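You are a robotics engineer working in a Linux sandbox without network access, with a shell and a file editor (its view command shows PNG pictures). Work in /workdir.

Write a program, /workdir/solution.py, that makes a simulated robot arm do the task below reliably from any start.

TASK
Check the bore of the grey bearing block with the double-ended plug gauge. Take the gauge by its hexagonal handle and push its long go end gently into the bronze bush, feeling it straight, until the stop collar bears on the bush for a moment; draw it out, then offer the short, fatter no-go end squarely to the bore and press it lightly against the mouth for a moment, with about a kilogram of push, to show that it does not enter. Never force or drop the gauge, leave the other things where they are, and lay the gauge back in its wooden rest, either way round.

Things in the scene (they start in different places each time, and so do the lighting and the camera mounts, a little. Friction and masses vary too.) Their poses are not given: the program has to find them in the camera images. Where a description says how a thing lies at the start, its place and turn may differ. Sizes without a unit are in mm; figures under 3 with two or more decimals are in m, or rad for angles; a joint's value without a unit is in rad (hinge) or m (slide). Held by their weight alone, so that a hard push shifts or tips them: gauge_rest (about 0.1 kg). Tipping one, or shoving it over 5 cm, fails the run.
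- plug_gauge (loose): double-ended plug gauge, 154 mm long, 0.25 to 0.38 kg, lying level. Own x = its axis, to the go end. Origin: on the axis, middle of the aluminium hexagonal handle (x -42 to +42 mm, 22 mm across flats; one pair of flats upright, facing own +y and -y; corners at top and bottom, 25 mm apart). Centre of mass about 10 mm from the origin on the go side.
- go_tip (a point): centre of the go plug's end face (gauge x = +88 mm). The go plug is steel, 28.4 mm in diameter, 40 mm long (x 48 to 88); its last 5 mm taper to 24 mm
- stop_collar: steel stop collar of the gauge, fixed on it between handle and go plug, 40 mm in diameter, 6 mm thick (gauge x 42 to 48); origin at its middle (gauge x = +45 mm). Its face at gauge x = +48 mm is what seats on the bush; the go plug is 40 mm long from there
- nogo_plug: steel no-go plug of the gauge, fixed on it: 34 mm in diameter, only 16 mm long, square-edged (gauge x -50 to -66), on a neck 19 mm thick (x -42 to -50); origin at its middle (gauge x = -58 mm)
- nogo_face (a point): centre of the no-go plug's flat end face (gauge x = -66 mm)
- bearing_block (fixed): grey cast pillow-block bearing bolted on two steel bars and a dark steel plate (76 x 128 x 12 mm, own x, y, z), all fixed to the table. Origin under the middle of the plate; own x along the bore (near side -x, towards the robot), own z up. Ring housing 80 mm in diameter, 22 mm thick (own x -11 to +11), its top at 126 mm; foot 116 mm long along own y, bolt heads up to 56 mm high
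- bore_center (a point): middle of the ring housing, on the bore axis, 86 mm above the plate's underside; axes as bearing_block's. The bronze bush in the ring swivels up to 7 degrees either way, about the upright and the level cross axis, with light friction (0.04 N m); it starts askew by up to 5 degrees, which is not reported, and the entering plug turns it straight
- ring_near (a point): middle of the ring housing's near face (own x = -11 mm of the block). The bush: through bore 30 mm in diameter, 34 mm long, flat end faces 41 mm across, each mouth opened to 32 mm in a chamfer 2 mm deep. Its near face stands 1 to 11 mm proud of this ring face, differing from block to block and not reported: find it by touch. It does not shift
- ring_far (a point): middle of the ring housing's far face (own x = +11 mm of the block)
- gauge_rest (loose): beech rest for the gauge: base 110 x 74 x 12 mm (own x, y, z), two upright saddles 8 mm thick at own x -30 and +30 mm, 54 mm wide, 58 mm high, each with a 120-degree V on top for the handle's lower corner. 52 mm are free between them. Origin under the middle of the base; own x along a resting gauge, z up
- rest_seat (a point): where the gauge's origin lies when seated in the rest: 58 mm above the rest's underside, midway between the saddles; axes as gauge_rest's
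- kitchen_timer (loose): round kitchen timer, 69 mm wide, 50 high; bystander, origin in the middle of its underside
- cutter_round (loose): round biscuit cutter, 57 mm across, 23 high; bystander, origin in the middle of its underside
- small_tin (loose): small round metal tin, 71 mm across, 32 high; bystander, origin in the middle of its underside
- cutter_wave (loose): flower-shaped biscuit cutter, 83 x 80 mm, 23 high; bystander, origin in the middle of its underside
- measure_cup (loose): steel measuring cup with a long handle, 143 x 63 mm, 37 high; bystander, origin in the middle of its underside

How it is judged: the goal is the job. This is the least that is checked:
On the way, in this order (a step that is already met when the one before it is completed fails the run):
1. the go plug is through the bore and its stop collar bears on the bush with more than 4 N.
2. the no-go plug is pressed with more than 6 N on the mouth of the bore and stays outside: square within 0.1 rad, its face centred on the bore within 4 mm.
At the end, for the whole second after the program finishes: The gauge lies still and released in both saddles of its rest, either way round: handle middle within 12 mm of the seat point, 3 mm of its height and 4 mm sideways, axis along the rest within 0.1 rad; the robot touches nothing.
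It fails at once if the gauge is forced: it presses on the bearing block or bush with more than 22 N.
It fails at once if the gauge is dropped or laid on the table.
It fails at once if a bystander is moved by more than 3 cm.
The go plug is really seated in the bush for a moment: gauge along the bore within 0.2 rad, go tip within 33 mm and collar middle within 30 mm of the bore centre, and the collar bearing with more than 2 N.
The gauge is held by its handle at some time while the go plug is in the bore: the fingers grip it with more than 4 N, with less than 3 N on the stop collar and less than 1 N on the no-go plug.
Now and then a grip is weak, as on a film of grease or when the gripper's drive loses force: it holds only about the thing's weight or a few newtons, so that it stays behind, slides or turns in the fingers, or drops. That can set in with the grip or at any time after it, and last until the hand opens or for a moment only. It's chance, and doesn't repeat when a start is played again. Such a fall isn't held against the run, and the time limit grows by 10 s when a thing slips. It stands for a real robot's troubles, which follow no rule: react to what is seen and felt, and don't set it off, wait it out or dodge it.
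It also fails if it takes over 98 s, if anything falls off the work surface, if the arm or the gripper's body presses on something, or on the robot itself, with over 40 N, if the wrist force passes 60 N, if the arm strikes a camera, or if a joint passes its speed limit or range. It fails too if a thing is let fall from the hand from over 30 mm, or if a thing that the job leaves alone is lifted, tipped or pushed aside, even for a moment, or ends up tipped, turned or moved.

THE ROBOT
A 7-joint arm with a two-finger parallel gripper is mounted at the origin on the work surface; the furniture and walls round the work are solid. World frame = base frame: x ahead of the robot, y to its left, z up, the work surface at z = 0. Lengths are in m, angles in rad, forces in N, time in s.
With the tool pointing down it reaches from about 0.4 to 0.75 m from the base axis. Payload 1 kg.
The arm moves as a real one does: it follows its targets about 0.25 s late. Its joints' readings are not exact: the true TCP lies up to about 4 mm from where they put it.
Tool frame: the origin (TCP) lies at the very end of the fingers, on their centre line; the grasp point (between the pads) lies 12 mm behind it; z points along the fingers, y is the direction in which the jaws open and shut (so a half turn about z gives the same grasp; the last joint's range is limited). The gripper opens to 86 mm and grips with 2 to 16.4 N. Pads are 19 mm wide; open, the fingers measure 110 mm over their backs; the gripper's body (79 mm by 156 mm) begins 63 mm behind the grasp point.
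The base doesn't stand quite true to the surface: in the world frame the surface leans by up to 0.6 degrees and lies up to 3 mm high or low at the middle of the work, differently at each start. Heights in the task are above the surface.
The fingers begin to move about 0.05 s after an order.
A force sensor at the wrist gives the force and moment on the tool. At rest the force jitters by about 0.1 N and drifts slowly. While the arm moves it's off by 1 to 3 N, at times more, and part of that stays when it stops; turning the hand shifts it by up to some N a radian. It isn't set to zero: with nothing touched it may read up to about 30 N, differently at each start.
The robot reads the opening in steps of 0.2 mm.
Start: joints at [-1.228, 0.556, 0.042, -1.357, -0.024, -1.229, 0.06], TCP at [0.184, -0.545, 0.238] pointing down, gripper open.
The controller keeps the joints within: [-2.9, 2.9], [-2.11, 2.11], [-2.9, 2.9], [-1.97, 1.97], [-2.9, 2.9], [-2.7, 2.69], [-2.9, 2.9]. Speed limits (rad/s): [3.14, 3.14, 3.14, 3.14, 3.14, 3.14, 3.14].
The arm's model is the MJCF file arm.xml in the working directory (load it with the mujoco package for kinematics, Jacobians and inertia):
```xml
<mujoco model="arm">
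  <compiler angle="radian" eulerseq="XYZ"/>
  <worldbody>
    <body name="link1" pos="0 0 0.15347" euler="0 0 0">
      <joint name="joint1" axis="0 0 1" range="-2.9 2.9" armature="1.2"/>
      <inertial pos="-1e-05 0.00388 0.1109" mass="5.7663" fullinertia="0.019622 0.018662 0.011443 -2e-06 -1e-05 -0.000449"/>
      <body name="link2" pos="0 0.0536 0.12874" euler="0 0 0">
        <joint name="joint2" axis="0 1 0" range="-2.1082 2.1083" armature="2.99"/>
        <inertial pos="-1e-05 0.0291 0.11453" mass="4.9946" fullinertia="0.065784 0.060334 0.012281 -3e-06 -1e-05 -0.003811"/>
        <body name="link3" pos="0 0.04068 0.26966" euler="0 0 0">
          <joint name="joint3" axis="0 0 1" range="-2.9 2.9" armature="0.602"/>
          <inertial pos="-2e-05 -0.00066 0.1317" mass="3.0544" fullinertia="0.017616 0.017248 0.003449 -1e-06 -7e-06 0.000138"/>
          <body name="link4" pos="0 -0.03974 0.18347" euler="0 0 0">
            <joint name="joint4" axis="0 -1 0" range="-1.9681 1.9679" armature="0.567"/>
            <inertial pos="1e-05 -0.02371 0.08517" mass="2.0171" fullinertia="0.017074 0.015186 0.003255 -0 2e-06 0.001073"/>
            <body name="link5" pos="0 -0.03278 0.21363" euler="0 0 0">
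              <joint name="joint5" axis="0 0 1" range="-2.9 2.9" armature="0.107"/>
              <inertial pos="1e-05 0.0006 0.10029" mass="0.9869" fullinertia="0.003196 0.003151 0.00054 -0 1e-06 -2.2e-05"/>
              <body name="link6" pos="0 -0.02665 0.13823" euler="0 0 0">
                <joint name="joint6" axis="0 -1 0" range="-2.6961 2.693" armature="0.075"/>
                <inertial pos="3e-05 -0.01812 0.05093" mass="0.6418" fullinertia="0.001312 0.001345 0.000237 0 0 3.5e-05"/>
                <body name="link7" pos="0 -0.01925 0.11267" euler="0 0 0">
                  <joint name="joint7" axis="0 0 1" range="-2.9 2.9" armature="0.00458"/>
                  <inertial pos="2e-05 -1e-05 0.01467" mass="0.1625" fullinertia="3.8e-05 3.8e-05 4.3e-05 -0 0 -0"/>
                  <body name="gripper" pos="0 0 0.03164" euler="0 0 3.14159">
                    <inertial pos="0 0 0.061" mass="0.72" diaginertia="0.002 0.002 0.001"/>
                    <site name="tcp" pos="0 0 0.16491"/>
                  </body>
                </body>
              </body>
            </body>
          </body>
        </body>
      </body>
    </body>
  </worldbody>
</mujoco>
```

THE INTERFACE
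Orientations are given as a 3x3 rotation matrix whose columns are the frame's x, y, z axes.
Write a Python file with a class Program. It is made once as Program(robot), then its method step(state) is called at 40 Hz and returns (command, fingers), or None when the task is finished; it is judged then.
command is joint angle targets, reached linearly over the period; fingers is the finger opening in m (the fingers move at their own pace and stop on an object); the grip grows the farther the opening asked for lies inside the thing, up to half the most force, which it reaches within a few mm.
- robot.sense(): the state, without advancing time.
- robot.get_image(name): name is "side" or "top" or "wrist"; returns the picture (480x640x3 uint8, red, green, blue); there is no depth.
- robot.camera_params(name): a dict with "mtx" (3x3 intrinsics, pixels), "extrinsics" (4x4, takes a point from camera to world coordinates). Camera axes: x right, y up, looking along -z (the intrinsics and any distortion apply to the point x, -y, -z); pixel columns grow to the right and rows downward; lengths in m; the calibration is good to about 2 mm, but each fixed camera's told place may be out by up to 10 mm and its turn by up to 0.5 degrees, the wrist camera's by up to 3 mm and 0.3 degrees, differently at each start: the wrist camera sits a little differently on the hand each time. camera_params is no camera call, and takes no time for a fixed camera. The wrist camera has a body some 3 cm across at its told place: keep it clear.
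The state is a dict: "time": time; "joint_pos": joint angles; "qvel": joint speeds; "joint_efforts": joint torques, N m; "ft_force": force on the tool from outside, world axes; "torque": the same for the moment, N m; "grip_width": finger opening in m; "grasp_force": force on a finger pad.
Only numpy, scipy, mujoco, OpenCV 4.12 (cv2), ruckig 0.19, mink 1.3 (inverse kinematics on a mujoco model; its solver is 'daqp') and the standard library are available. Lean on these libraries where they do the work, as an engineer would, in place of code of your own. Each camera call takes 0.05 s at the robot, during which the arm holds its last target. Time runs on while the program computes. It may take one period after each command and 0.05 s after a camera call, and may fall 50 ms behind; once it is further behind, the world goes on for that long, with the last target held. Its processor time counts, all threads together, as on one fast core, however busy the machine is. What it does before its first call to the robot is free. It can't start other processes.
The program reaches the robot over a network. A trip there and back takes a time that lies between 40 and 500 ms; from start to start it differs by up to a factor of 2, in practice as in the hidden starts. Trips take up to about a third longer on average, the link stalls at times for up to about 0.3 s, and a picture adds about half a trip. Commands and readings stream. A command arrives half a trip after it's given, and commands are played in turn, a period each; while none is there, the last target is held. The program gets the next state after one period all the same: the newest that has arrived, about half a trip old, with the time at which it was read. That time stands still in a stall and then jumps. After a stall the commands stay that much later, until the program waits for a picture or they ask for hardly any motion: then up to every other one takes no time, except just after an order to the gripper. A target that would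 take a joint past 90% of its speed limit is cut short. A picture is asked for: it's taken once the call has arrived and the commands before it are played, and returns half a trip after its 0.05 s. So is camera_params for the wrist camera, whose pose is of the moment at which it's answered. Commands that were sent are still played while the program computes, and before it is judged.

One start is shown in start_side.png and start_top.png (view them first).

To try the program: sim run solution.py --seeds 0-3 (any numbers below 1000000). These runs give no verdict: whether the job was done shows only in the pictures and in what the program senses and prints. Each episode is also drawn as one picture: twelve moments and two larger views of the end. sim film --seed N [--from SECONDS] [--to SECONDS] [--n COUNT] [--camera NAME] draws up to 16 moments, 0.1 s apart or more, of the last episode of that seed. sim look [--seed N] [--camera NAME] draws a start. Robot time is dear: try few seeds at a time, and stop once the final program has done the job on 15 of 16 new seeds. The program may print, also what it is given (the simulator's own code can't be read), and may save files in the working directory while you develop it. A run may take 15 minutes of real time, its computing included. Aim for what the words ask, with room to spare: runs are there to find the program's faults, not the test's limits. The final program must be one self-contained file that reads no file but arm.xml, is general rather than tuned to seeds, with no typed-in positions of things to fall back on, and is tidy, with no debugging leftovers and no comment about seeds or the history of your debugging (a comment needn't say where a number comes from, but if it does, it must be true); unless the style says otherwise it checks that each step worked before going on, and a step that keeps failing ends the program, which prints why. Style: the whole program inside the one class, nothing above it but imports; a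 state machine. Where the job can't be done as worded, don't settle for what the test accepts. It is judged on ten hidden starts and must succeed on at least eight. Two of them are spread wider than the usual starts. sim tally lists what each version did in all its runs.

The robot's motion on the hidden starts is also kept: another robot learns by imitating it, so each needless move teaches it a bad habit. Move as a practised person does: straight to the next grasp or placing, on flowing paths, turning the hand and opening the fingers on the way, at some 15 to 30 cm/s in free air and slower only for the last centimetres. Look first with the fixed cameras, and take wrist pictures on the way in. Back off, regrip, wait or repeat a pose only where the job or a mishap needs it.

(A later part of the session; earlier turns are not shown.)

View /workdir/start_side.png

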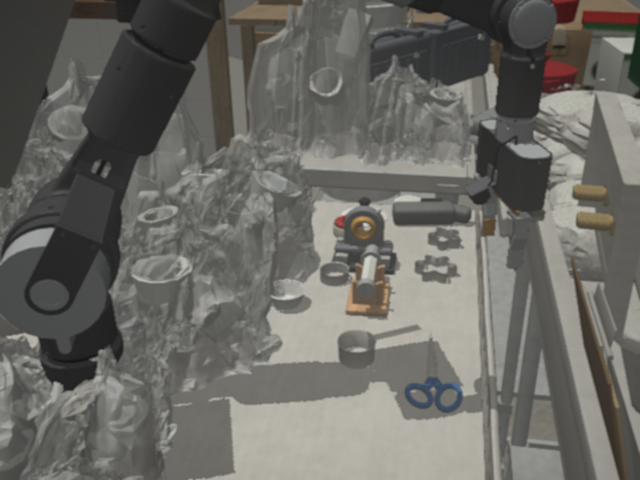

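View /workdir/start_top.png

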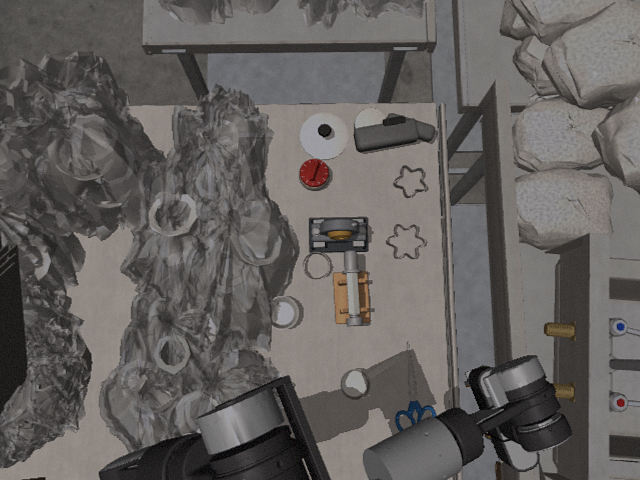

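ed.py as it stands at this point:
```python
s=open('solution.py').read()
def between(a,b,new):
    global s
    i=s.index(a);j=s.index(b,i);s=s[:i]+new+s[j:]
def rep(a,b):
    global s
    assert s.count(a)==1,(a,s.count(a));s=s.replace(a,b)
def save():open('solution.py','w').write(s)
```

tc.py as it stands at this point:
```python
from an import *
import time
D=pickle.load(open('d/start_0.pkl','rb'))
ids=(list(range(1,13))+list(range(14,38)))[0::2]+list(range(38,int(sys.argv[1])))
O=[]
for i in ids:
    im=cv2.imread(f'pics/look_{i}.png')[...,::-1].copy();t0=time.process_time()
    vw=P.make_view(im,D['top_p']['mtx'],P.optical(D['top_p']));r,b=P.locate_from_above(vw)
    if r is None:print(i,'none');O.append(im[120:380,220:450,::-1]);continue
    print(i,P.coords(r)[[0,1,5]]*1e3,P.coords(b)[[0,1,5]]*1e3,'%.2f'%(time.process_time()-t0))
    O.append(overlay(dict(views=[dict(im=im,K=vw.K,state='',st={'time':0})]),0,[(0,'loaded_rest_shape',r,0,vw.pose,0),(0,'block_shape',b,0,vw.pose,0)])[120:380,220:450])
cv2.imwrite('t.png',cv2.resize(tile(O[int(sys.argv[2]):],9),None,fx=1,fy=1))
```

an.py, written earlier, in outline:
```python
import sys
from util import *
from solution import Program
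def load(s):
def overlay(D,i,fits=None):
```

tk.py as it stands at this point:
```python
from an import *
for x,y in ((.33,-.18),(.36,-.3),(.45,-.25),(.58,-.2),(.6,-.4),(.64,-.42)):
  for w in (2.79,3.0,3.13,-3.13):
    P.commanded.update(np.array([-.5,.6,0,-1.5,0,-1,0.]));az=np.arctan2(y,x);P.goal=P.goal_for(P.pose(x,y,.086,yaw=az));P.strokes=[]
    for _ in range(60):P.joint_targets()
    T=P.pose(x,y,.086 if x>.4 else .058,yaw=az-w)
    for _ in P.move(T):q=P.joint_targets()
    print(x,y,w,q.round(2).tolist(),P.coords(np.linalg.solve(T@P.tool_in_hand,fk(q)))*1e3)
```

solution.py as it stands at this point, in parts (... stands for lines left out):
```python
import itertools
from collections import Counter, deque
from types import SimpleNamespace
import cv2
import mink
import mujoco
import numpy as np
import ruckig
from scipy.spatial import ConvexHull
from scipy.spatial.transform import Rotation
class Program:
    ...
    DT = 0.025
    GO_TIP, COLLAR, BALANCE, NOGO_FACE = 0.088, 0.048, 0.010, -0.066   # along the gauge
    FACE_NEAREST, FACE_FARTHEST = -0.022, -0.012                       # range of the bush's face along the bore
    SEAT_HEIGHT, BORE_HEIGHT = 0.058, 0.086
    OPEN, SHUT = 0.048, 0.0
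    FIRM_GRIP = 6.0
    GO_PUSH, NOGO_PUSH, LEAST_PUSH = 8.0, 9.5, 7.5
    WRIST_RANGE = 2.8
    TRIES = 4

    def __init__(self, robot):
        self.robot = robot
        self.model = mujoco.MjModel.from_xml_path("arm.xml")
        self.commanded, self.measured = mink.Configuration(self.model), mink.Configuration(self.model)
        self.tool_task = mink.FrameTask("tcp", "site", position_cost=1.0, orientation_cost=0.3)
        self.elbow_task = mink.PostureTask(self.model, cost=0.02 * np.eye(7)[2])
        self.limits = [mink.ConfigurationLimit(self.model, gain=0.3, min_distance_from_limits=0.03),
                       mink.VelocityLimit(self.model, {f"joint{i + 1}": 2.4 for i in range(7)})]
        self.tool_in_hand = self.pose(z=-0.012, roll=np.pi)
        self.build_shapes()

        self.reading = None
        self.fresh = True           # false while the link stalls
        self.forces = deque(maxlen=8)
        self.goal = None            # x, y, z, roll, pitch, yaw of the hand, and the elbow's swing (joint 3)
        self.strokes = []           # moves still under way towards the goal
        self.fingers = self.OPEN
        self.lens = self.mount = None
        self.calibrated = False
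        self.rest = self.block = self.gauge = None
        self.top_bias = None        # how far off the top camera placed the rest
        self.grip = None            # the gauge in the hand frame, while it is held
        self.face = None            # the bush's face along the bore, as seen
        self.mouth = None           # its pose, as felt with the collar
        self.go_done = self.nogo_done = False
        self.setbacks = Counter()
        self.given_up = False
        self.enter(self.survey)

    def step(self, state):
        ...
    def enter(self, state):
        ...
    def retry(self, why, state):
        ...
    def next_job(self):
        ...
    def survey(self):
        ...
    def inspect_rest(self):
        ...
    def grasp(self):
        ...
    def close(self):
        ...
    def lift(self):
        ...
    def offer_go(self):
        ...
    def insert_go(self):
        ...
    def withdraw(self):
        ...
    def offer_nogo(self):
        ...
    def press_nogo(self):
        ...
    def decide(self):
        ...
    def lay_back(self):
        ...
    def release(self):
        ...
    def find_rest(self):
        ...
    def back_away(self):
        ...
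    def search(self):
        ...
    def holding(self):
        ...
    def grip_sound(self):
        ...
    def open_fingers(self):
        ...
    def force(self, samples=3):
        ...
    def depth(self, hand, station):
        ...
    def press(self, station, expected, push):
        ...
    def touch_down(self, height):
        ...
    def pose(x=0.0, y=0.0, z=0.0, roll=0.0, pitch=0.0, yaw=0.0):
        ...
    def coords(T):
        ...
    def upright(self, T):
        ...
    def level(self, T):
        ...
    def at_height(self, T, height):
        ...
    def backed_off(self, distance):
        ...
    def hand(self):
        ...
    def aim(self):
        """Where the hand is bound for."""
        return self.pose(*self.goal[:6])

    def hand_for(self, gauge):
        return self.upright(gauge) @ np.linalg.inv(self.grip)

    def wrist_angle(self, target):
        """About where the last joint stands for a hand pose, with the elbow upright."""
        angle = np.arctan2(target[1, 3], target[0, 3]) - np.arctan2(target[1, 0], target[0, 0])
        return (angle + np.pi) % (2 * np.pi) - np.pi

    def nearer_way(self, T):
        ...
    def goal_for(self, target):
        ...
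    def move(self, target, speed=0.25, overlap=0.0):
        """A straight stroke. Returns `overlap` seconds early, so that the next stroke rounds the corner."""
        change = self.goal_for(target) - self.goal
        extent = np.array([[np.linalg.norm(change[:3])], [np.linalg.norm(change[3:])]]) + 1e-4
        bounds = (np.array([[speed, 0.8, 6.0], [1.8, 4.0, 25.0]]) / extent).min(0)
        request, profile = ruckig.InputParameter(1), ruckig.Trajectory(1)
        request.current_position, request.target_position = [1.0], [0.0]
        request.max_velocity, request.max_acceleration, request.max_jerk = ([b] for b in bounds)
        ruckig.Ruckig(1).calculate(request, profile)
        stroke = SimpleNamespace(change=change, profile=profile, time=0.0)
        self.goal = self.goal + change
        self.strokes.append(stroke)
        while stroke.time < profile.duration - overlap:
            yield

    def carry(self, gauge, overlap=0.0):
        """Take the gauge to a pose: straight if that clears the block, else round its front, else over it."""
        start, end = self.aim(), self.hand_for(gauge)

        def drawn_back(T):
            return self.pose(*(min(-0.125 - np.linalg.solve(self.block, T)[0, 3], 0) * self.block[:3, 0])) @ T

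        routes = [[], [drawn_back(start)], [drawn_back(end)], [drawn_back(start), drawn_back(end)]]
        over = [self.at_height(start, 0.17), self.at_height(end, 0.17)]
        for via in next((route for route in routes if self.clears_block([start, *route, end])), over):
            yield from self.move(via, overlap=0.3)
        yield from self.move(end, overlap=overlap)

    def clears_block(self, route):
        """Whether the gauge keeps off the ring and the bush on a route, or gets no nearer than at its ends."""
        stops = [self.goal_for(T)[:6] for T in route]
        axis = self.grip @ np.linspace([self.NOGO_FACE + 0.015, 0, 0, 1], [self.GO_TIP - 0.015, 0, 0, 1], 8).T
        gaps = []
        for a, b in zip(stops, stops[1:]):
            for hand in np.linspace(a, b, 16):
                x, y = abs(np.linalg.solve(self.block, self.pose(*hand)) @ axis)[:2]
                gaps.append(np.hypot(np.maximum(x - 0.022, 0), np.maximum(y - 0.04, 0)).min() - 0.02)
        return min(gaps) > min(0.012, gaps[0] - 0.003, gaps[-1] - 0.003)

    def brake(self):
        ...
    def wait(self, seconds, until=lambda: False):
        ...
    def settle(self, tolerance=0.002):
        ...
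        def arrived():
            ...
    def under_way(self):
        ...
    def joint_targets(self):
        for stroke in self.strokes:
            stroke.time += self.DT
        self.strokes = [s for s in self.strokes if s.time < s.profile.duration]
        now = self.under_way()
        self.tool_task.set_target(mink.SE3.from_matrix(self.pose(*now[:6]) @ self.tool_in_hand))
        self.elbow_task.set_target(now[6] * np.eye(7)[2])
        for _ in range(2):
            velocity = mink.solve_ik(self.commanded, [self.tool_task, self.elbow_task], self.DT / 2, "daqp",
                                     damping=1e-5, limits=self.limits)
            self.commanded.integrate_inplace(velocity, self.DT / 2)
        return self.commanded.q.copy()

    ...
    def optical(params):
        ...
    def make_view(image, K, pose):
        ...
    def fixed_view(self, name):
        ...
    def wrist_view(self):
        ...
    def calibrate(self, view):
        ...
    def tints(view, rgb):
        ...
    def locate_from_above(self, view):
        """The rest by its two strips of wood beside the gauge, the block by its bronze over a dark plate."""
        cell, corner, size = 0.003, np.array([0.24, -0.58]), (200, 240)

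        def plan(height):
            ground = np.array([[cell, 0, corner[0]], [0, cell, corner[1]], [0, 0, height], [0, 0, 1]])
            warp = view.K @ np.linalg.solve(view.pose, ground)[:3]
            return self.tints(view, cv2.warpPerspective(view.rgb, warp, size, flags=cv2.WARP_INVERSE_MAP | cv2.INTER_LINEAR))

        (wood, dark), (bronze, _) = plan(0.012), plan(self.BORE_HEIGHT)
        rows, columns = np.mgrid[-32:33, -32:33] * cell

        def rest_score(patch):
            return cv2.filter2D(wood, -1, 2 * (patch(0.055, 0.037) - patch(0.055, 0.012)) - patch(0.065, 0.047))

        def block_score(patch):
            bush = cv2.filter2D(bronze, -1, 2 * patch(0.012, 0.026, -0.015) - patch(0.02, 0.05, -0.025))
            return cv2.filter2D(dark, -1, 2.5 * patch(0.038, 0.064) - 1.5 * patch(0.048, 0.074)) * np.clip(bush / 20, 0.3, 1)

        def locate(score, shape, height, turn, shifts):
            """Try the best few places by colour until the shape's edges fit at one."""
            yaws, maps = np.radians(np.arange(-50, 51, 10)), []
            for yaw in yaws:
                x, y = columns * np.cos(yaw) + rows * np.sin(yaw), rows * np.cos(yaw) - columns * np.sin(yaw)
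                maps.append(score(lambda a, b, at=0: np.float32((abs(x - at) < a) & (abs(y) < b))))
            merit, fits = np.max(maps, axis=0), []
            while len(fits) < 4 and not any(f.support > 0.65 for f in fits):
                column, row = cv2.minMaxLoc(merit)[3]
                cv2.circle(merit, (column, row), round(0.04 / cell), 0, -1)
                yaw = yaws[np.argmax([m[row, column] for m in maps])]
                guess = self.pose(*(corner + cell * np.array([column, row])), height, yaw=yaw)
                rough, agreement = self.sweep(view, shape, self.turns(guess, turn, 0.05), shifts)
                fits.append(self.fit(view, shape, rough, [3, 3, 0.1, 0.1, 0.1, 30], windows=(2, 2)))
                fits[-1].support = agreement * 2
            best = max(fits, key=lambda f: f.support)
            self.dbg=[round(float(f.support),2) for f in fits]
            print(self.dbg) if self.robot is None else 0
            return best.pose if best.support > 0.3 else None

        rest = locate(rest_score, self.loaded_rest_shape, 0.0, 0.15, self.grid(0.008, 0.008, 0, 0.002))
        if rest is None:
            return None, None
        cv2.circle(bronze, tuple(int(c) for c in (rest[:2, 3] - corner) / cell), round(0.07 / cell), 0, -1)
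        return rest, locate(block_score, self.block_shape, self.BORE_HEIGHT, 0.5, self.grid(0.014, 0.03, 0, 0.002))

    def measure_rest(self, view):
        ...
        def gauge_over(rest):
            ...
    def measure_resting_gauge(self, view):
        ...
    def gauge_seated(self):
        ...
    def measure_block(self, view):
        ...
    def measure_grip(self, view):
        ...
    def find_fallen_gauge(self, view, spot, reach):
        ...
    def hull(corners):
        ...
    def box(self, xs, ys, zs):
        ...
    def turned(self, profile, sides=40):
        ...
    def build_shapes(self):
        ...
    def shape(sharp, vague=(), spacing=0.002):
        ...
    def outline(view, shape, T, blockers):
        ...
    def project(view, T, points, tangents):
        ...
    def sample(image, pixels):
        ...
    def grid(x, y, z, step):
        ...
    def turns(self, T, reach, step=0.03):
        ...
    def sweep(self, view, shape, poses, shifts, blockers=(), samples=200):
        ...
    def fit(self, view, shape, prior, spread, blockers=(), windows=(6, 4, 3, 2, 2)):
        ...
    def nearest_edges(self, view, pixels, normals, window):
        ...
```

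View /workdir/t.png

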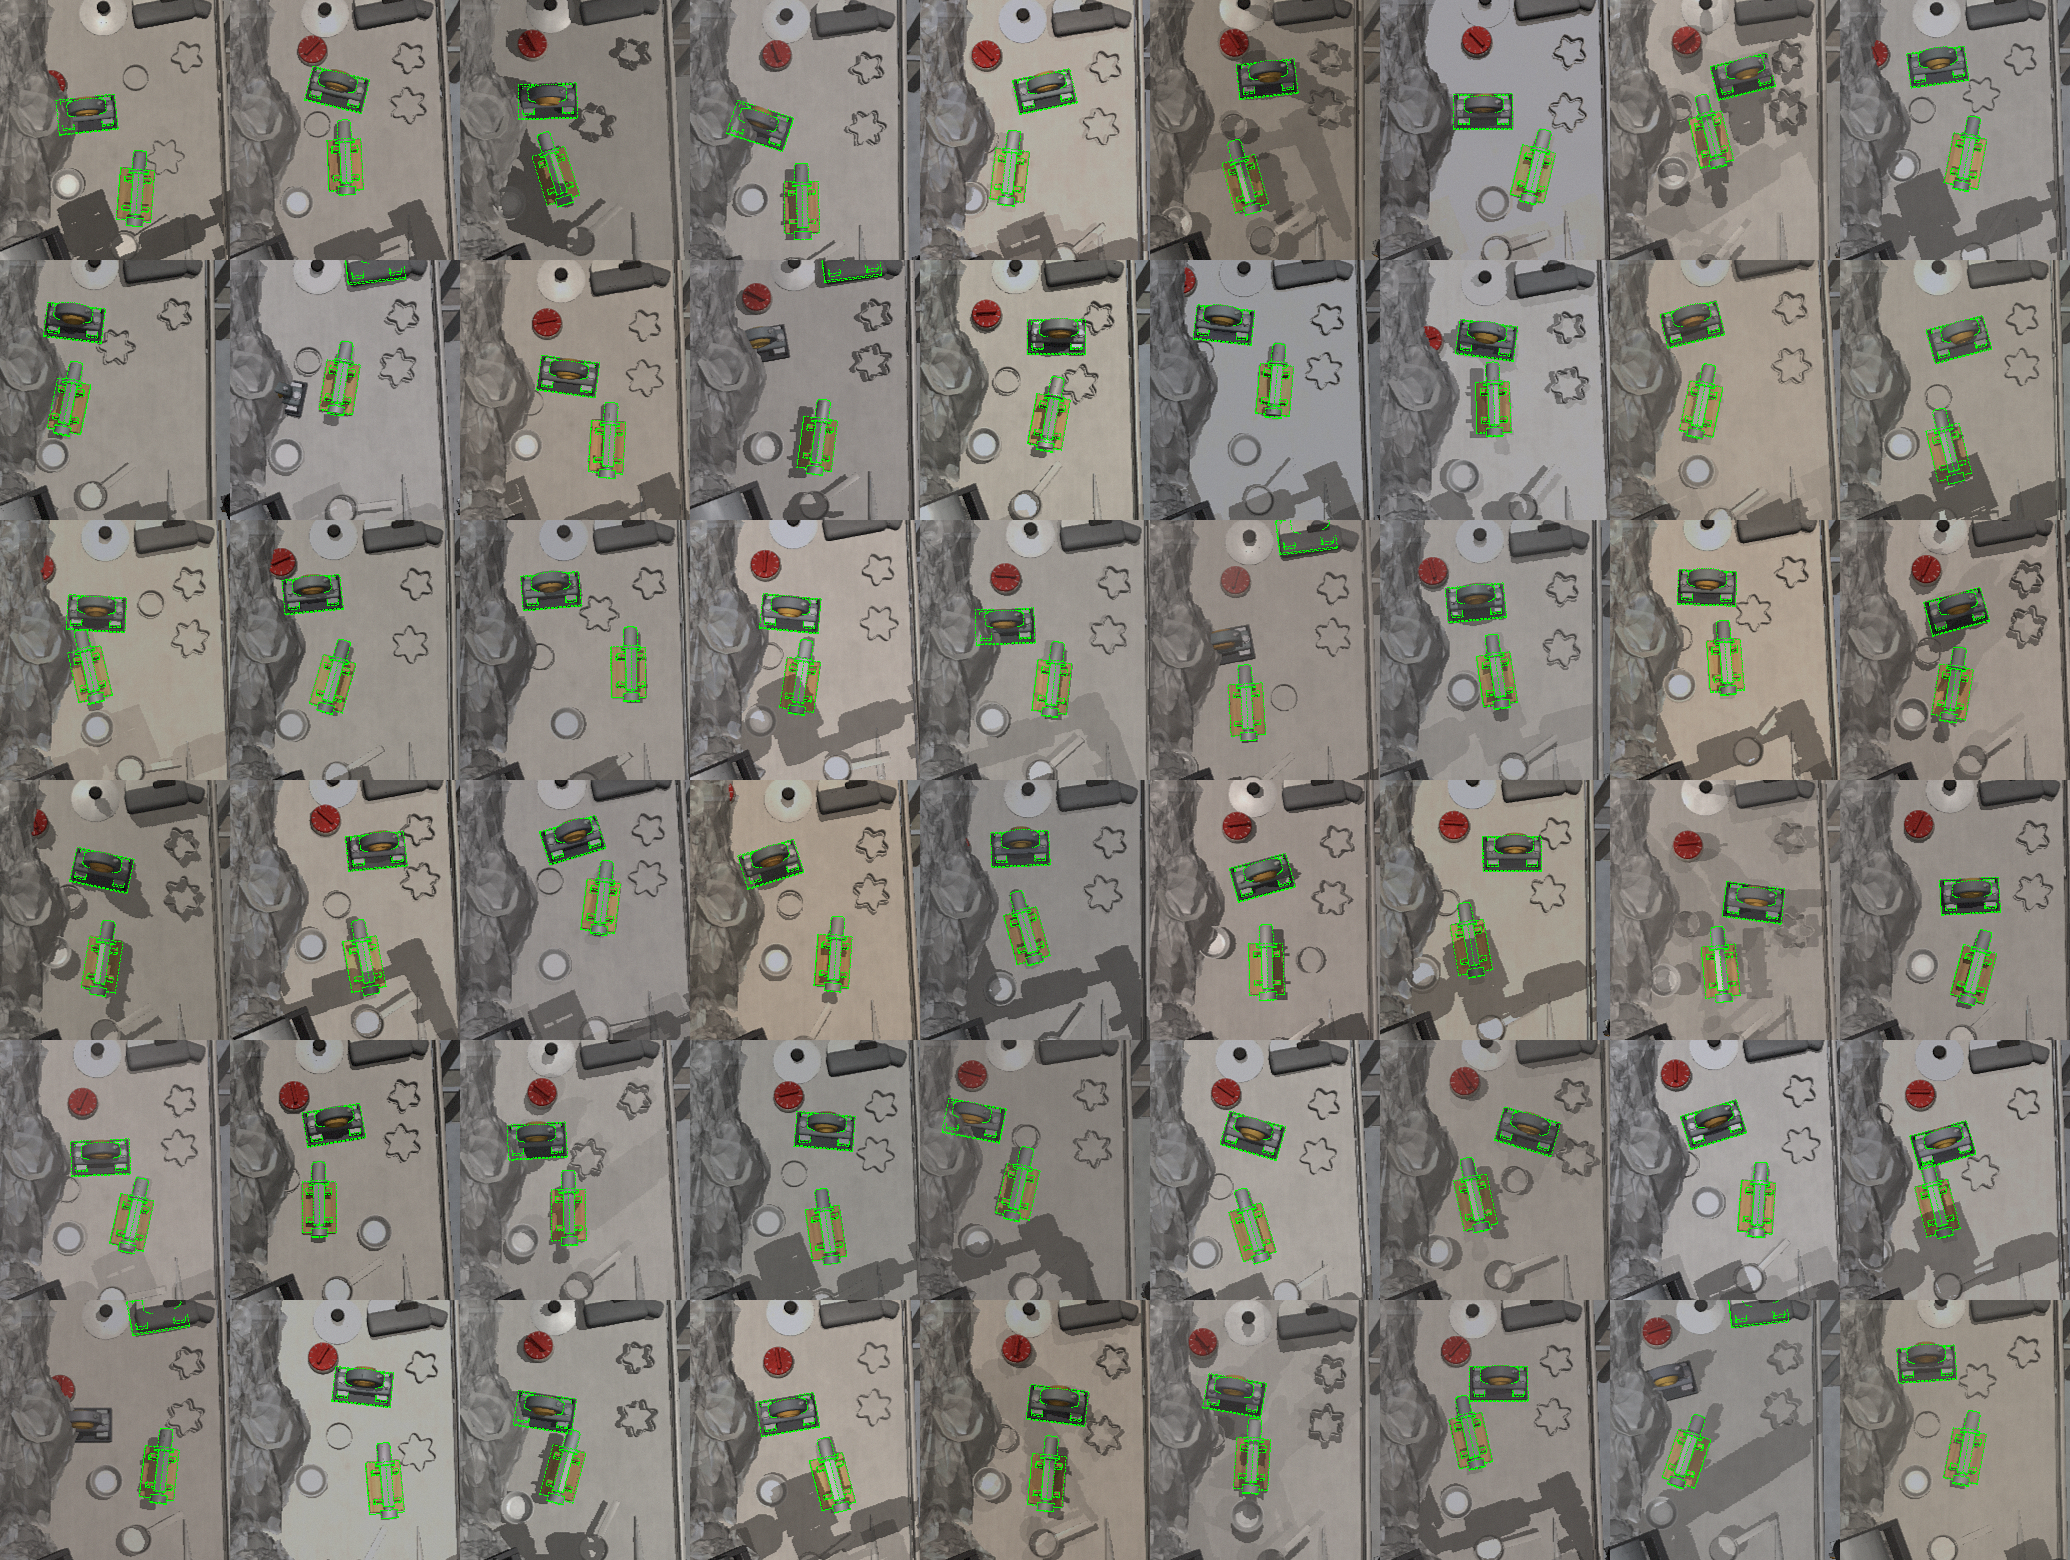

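```bash
cd /workdir; cat > e2.py <<'E'
from ed import *
between('        def locate(score','        rest = locate(','''        def locate(score, shape, height, turn, shifts):
            """The best place by colour, refined and confirmed by the shape's edges."""
            guesses = []
            for yaw in np.radians(np.arange(-50, 51, 10)):
                x, y = columns * np.cos(yaw) + rows * np.sin(yaw), rows * np.cos(yaw) - columns * np.sin(yaw)
                _, merit, _, place = cv2.minMaxLoc(score(lambda a, b, at=0: np.float32((abs(x - at) < a) & (abs(y) < b))))
                guesses.append((merit, *(corner + cell * np.array(place)), height, 0, 0, yaw))
            rough, agreement = self.sweep(view, shape, self.turns(self.pose(*max(guesses)[1:]), turn, 0.05), shifts)
            return self.fit(view, shape, rough, [3, 3, 0.1, 0.1, 0.1, 30], windows=(2, 2)).pose if agreement > 0.1 else None

''')
rep("np.clip(bush / 20, 0.3, 1)","np.clip(bush / 15, 0.05, 1)")
rep("self.BORE_HEIGHT, 0.5, self.grid(0.014, 0.03, 0, 0.002)","self.BORE_HEIGHT, 0.6, self.grid(0.018, 0.036, 0, 0.002)")
between('    def wrist_angle','    def move(','''    def solve_arm(self, configuration, goal, period, rounds):
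        """Move a configuration towards a goal, the hand's pose before the elbow's swing."""
        self.tool_task.set_target(mink.SE3.from_matrix(self.pose(*goal[:6]) @ self.tool_in_hand))
        self.elbow_task.set_target(goal[6] * np.eye(7)[2])
        for _ in range(rounds):
            velocity = mink.solve_ik(configuration, [self.tool_task, self.elbow_task], period / rounds, "daqp",
                                     damping=1e-7, limits=self.limits)
            configuration.integrate_inplace(velocity, period / rounds)

    def goal_for(self, target):
        """Coordinates for a hand pose, and their cost in turning and in reach.

        Chooses which way round the wrist winds, and swings the elbow out where a joint's range would not do.
        """
        goal, options = np.r_[self.coords(target), 0.0], []
        bearing = np.arctan2(goal[1], goal[0])
        for yaw in goal[5] + 2 * np.pi * np.arange(-1, 2):
            if abs(bearing - yaw) < 3.9:
                self.planned.update(np.array([bearing, 0.7, 0, -1.6, 0, -0.85, np.clip(bearing - yaw, -2.7, 2.7)]))
                self.solve_arm(self.planned, np.r_[goal[:5], yaw, 0.0], 1.5, 12)
                swing, miss = self.planned.q[2], np.linalg.norm(self.tool_task.compute_error(self.planned))
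                options.append((np.r_[goal[:5], yaw, swing], abs(yaw - self.goal[5]) + 3 * abs(swing) + 300 * miss))
        return min(options, key=lambda option: option[1])

    def nearer_way(self, T):
        """The pose or its half turn, whichever the hand reaches more easily."""
        return min((T, T @ self.pose(yaw=np.pi)), key=lambda way: self.goal_for(self.at_height(way, self.SEAT_HEIGHT))[1])

''')
rep("change = self.goal_for(target) - self.goal","change = self.goal_for(target)[0] - self.goal")
rep("stops = [self.goal_for(T)[:6] for T in route]","stops = [self.goal[:6], *(self.goal_for(T)[0][:6] for T in route)]")
rep("self.clears_block([start, *route, end])","self.clears_block([*route, end])")
between('        now = self.under_way()','        return self.commanded.q','''        self.solve_arm(self.commanded, self.under_way(), self.DT, 2)
''')
rep("self.commanded, self.measured = mink.Configuration(self.model), mink.Configuration(self.model)","self.commanded, self.measured, self.planned = (mink.Configuration(self.model) for _ in range(3))")
rep("cost=0.02 *","cost=0.003 *")
rep("gain=0.3, min_distance_from_limits=0.03","gain=0.5, min_distance_from_limits=0.035")
rep("    WRIST_RANGE = 2.8\n","")
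save()
E
python e2.py; export OMP_NUM_THREADS=1 OPENBLAS_NUM_THREADS=1; python tc.py 92 18 | grep -E '^(24|41|48|50|61|83|90|55) |none'
cat > tk.py <<'E'
from an import *
import time
for x,y in ((.30,-.16),(.33,-.18),(.36,-.3),(.58,-.2),(.64,-.42)):
  for w in (-.4,-.1,0.1,.3):
    P.commanded.update(np.array([-.5,.6,0,-1.5,0,-1,0.]));az=np.arctan2(y,x);P.goal=np.zeros(7);P.goal=P.goal_for(P.pose(x,y,.086,yaw=az-w))[0];P.strokes=[]
    for _ in range(60):q0=P.joint_targets()
    T=P.pose(x,y,.086,yaw=az-w+np.pi);t0=time.process_time();g=P.goal_for(T);t0=time.process_time()-t0
    Q=np.array([P.joint_targets() for _ in P.move(T)]);q=Q[-1]
    print(x,y,w,round(q0[2],2),q.round(2).tolist(),P.coords(np.linalg.solve(T@P.tool_in_hand,fk(q)))*1e3,'%.1f %.1f %.3f'%(abs(np.diff(Q,2,axis=0)).max()*1600,max(np.linalg.norm(fk(a)[:3,3]-[x,y,.074]) for a in Q)*1e3,t0))
E
python tk.py
```

```text
24 [ 404.  -267.6  236.7] [ 583.3 -188.7 -294.8] 0.12
41 [ 337.9 -293.5   16.8] [ 513.6 -204.1 -314.2] 0.14
48 [ 510.6 -290.2 -162.6] [ 492.7 -150.7 -176. ] 0.12
50 [ 387.5 -327.3 -138.9] [ 603.3 -200.1  171.7] 0.14
55 [ 369.9 -287.   241.9] [ 616.6 -310.7  259.7] 0.13
61 [ 375.6 -262.1   55. ] [ 511.4 -211.7  181.3] 0.13
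83 [ 410.4 -396.  -133.3] [ 514.4 -231.2   -3.9] 0.15
90 [ 441.8 -218.3 -324.2] [ 607.5 -172.   248.5] 0.13
0.3 -0.16 -0.4 -1.45 [0.21, 1.36, -1.45, -1.93, 1.39, -1.39, 1.53] [-5.9 -2.4 -1.5 -8.3 18.6 -0.6] 4.0 6.5 0.002
0.3 -0.16 -0.1 -1.46 [0.21, 1.34, -1.43, -1.93, 1.38, -1.37, 1.85] [-6.4 -0.5 -1.5 -2.3 20.2 -0.6] 87.5 6.6 0.003
0.3 -0.16 0.1 -1.47 [0.21, 1.34, -1.44, -1.93, 1.38, -1.38, 2.04] [-6.3  0.7 -1.5  1.7 20.3 -0.5] 87.3 6.6 0.002
0.3 -0.16 0.3 -1.47 [0.21, 1.34, -1.44, -1.93, 1.38, -1.38, 2.24] [-6.1  2.  -1.5  5.7 19.5 -0.5] 87.3 6.6 0.002
0.33 -0.18 -0.4 -0.8 [0.08, 0.8, -0.8, -1.93, 0.83, -0.78, 2.03] [-0. -0. -0. -0.  0. -0.] 6.4 0.1 0.003
0.33 -0.18 -0.1 -0.8 [0.08, 0.8, -0.8, -1.93, 0.83, -0.78, 2.33] [-0. -0. -0. -0.  0. -0.] 6.4 0.1 0.002
0.33 -0.18 0.1 -0.8 [0.08, 0.8, -0.8, -1.93, 0.83, -0.78, 2.53] [-0.  0. -0. -0.  0. -0.] 6.4 0.1 0.002
0.33 -0.18 0.3 -0.8 [0.08, 0.8, -0.8, -1.93, 0.83, -0.78, 2.73] [-0.  0. -0.  0.  0.  0.] 6.4 0.1 0.003
0.36 -0.3 -0.4 -0.0 [-0.64, 0.59, -0.0, -1.89, 0.0, -0.67, 2.79] [-0. -0.  0. -0. -0. -0.] 4.1 0.1 0.003
0.36 -0.3 -0.1 -0.0 [-0.46, 0.67, -0.27, -1.8, 0.26, -0.71, 2.86] [ 0. -0.  0. -0. -0. -0.] 3.8 0.0 0.003
0.36 -0.3 0.1 -0.0 [-0.75, 0.56, 0.15, -1.93, -0.13, -0.66, -2.86] [-0.8  0.3 -0.1  2.   2.5  1.2] 8.1 0.9 0.003
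0.36 -0.3 0.3 -0.0 [-0.64, 0.59, 0.0, -1.89, -0.0, -0.67, -2.79] [ 0. -0. -0.  0. -0.  0.] 4.1 0.1 0.003
0.58 -0.2 -0.4 0.0 [-0.29, 0.82, -0.0, -1.39, 0.0, -0.93, 2.78] [-0. -0. -0. -0. -0. -0.] 4.1 0.1 0.003
0.58 -0.2 -0.1 -0.0 [-0.12, 0.92, -0.33, -1.29, 0.32, -0.99, 2.86] [ 0. -0.  0. -0. -0. -0.] 3.8 0.1 0.003
0.58 -0.2 0.1 0.0 [-0.42, 0.78, 0.21, -1.46, -0.18, -0.92, -2.86] [ 0.  0.  0.  0. -0.  0.] 3.9 0.1 0.003
0.58 -0.2 0.3 -0.0 [-0.29, 0.82, 0.0, -1.39, -0.0, -0.93, -2.8] [ 0. -0. -0.  0. -0.  0.] 4.1 0.1 0.003
0.64 -0.42 -0.4 0.0 [-0.55, 1.19, -0.0, -0.58, 0.0, -1.37, 2.77] [-0. -0. -0. -0. -0. -0.] 4.1 0.2 0.003
0.64 -0.42 -0.1 0.0 [-0.9, 1.1, 0.93, -0.91, -0.8, -1.42, -2.86] [ 0.  0.  0.  0. -0.  0.] 3.5 0.1 0.003
0.64 -0.42 0.1 0.0 [-0.68, 1.11, 0.42, -0.73, -0.38, -1.36, -2.86] [ 0.  0.  0.  0. -0.  0.] 3.8 0.1 0.003
0.64 -0.42 0.3 0.0 [-0.55, 1.19, 0.0, -0.58, -0.0, -1.37, -2.81] [ 0. -0.  0.  0. -0.  0.] 4.0 0.2 0.003
```

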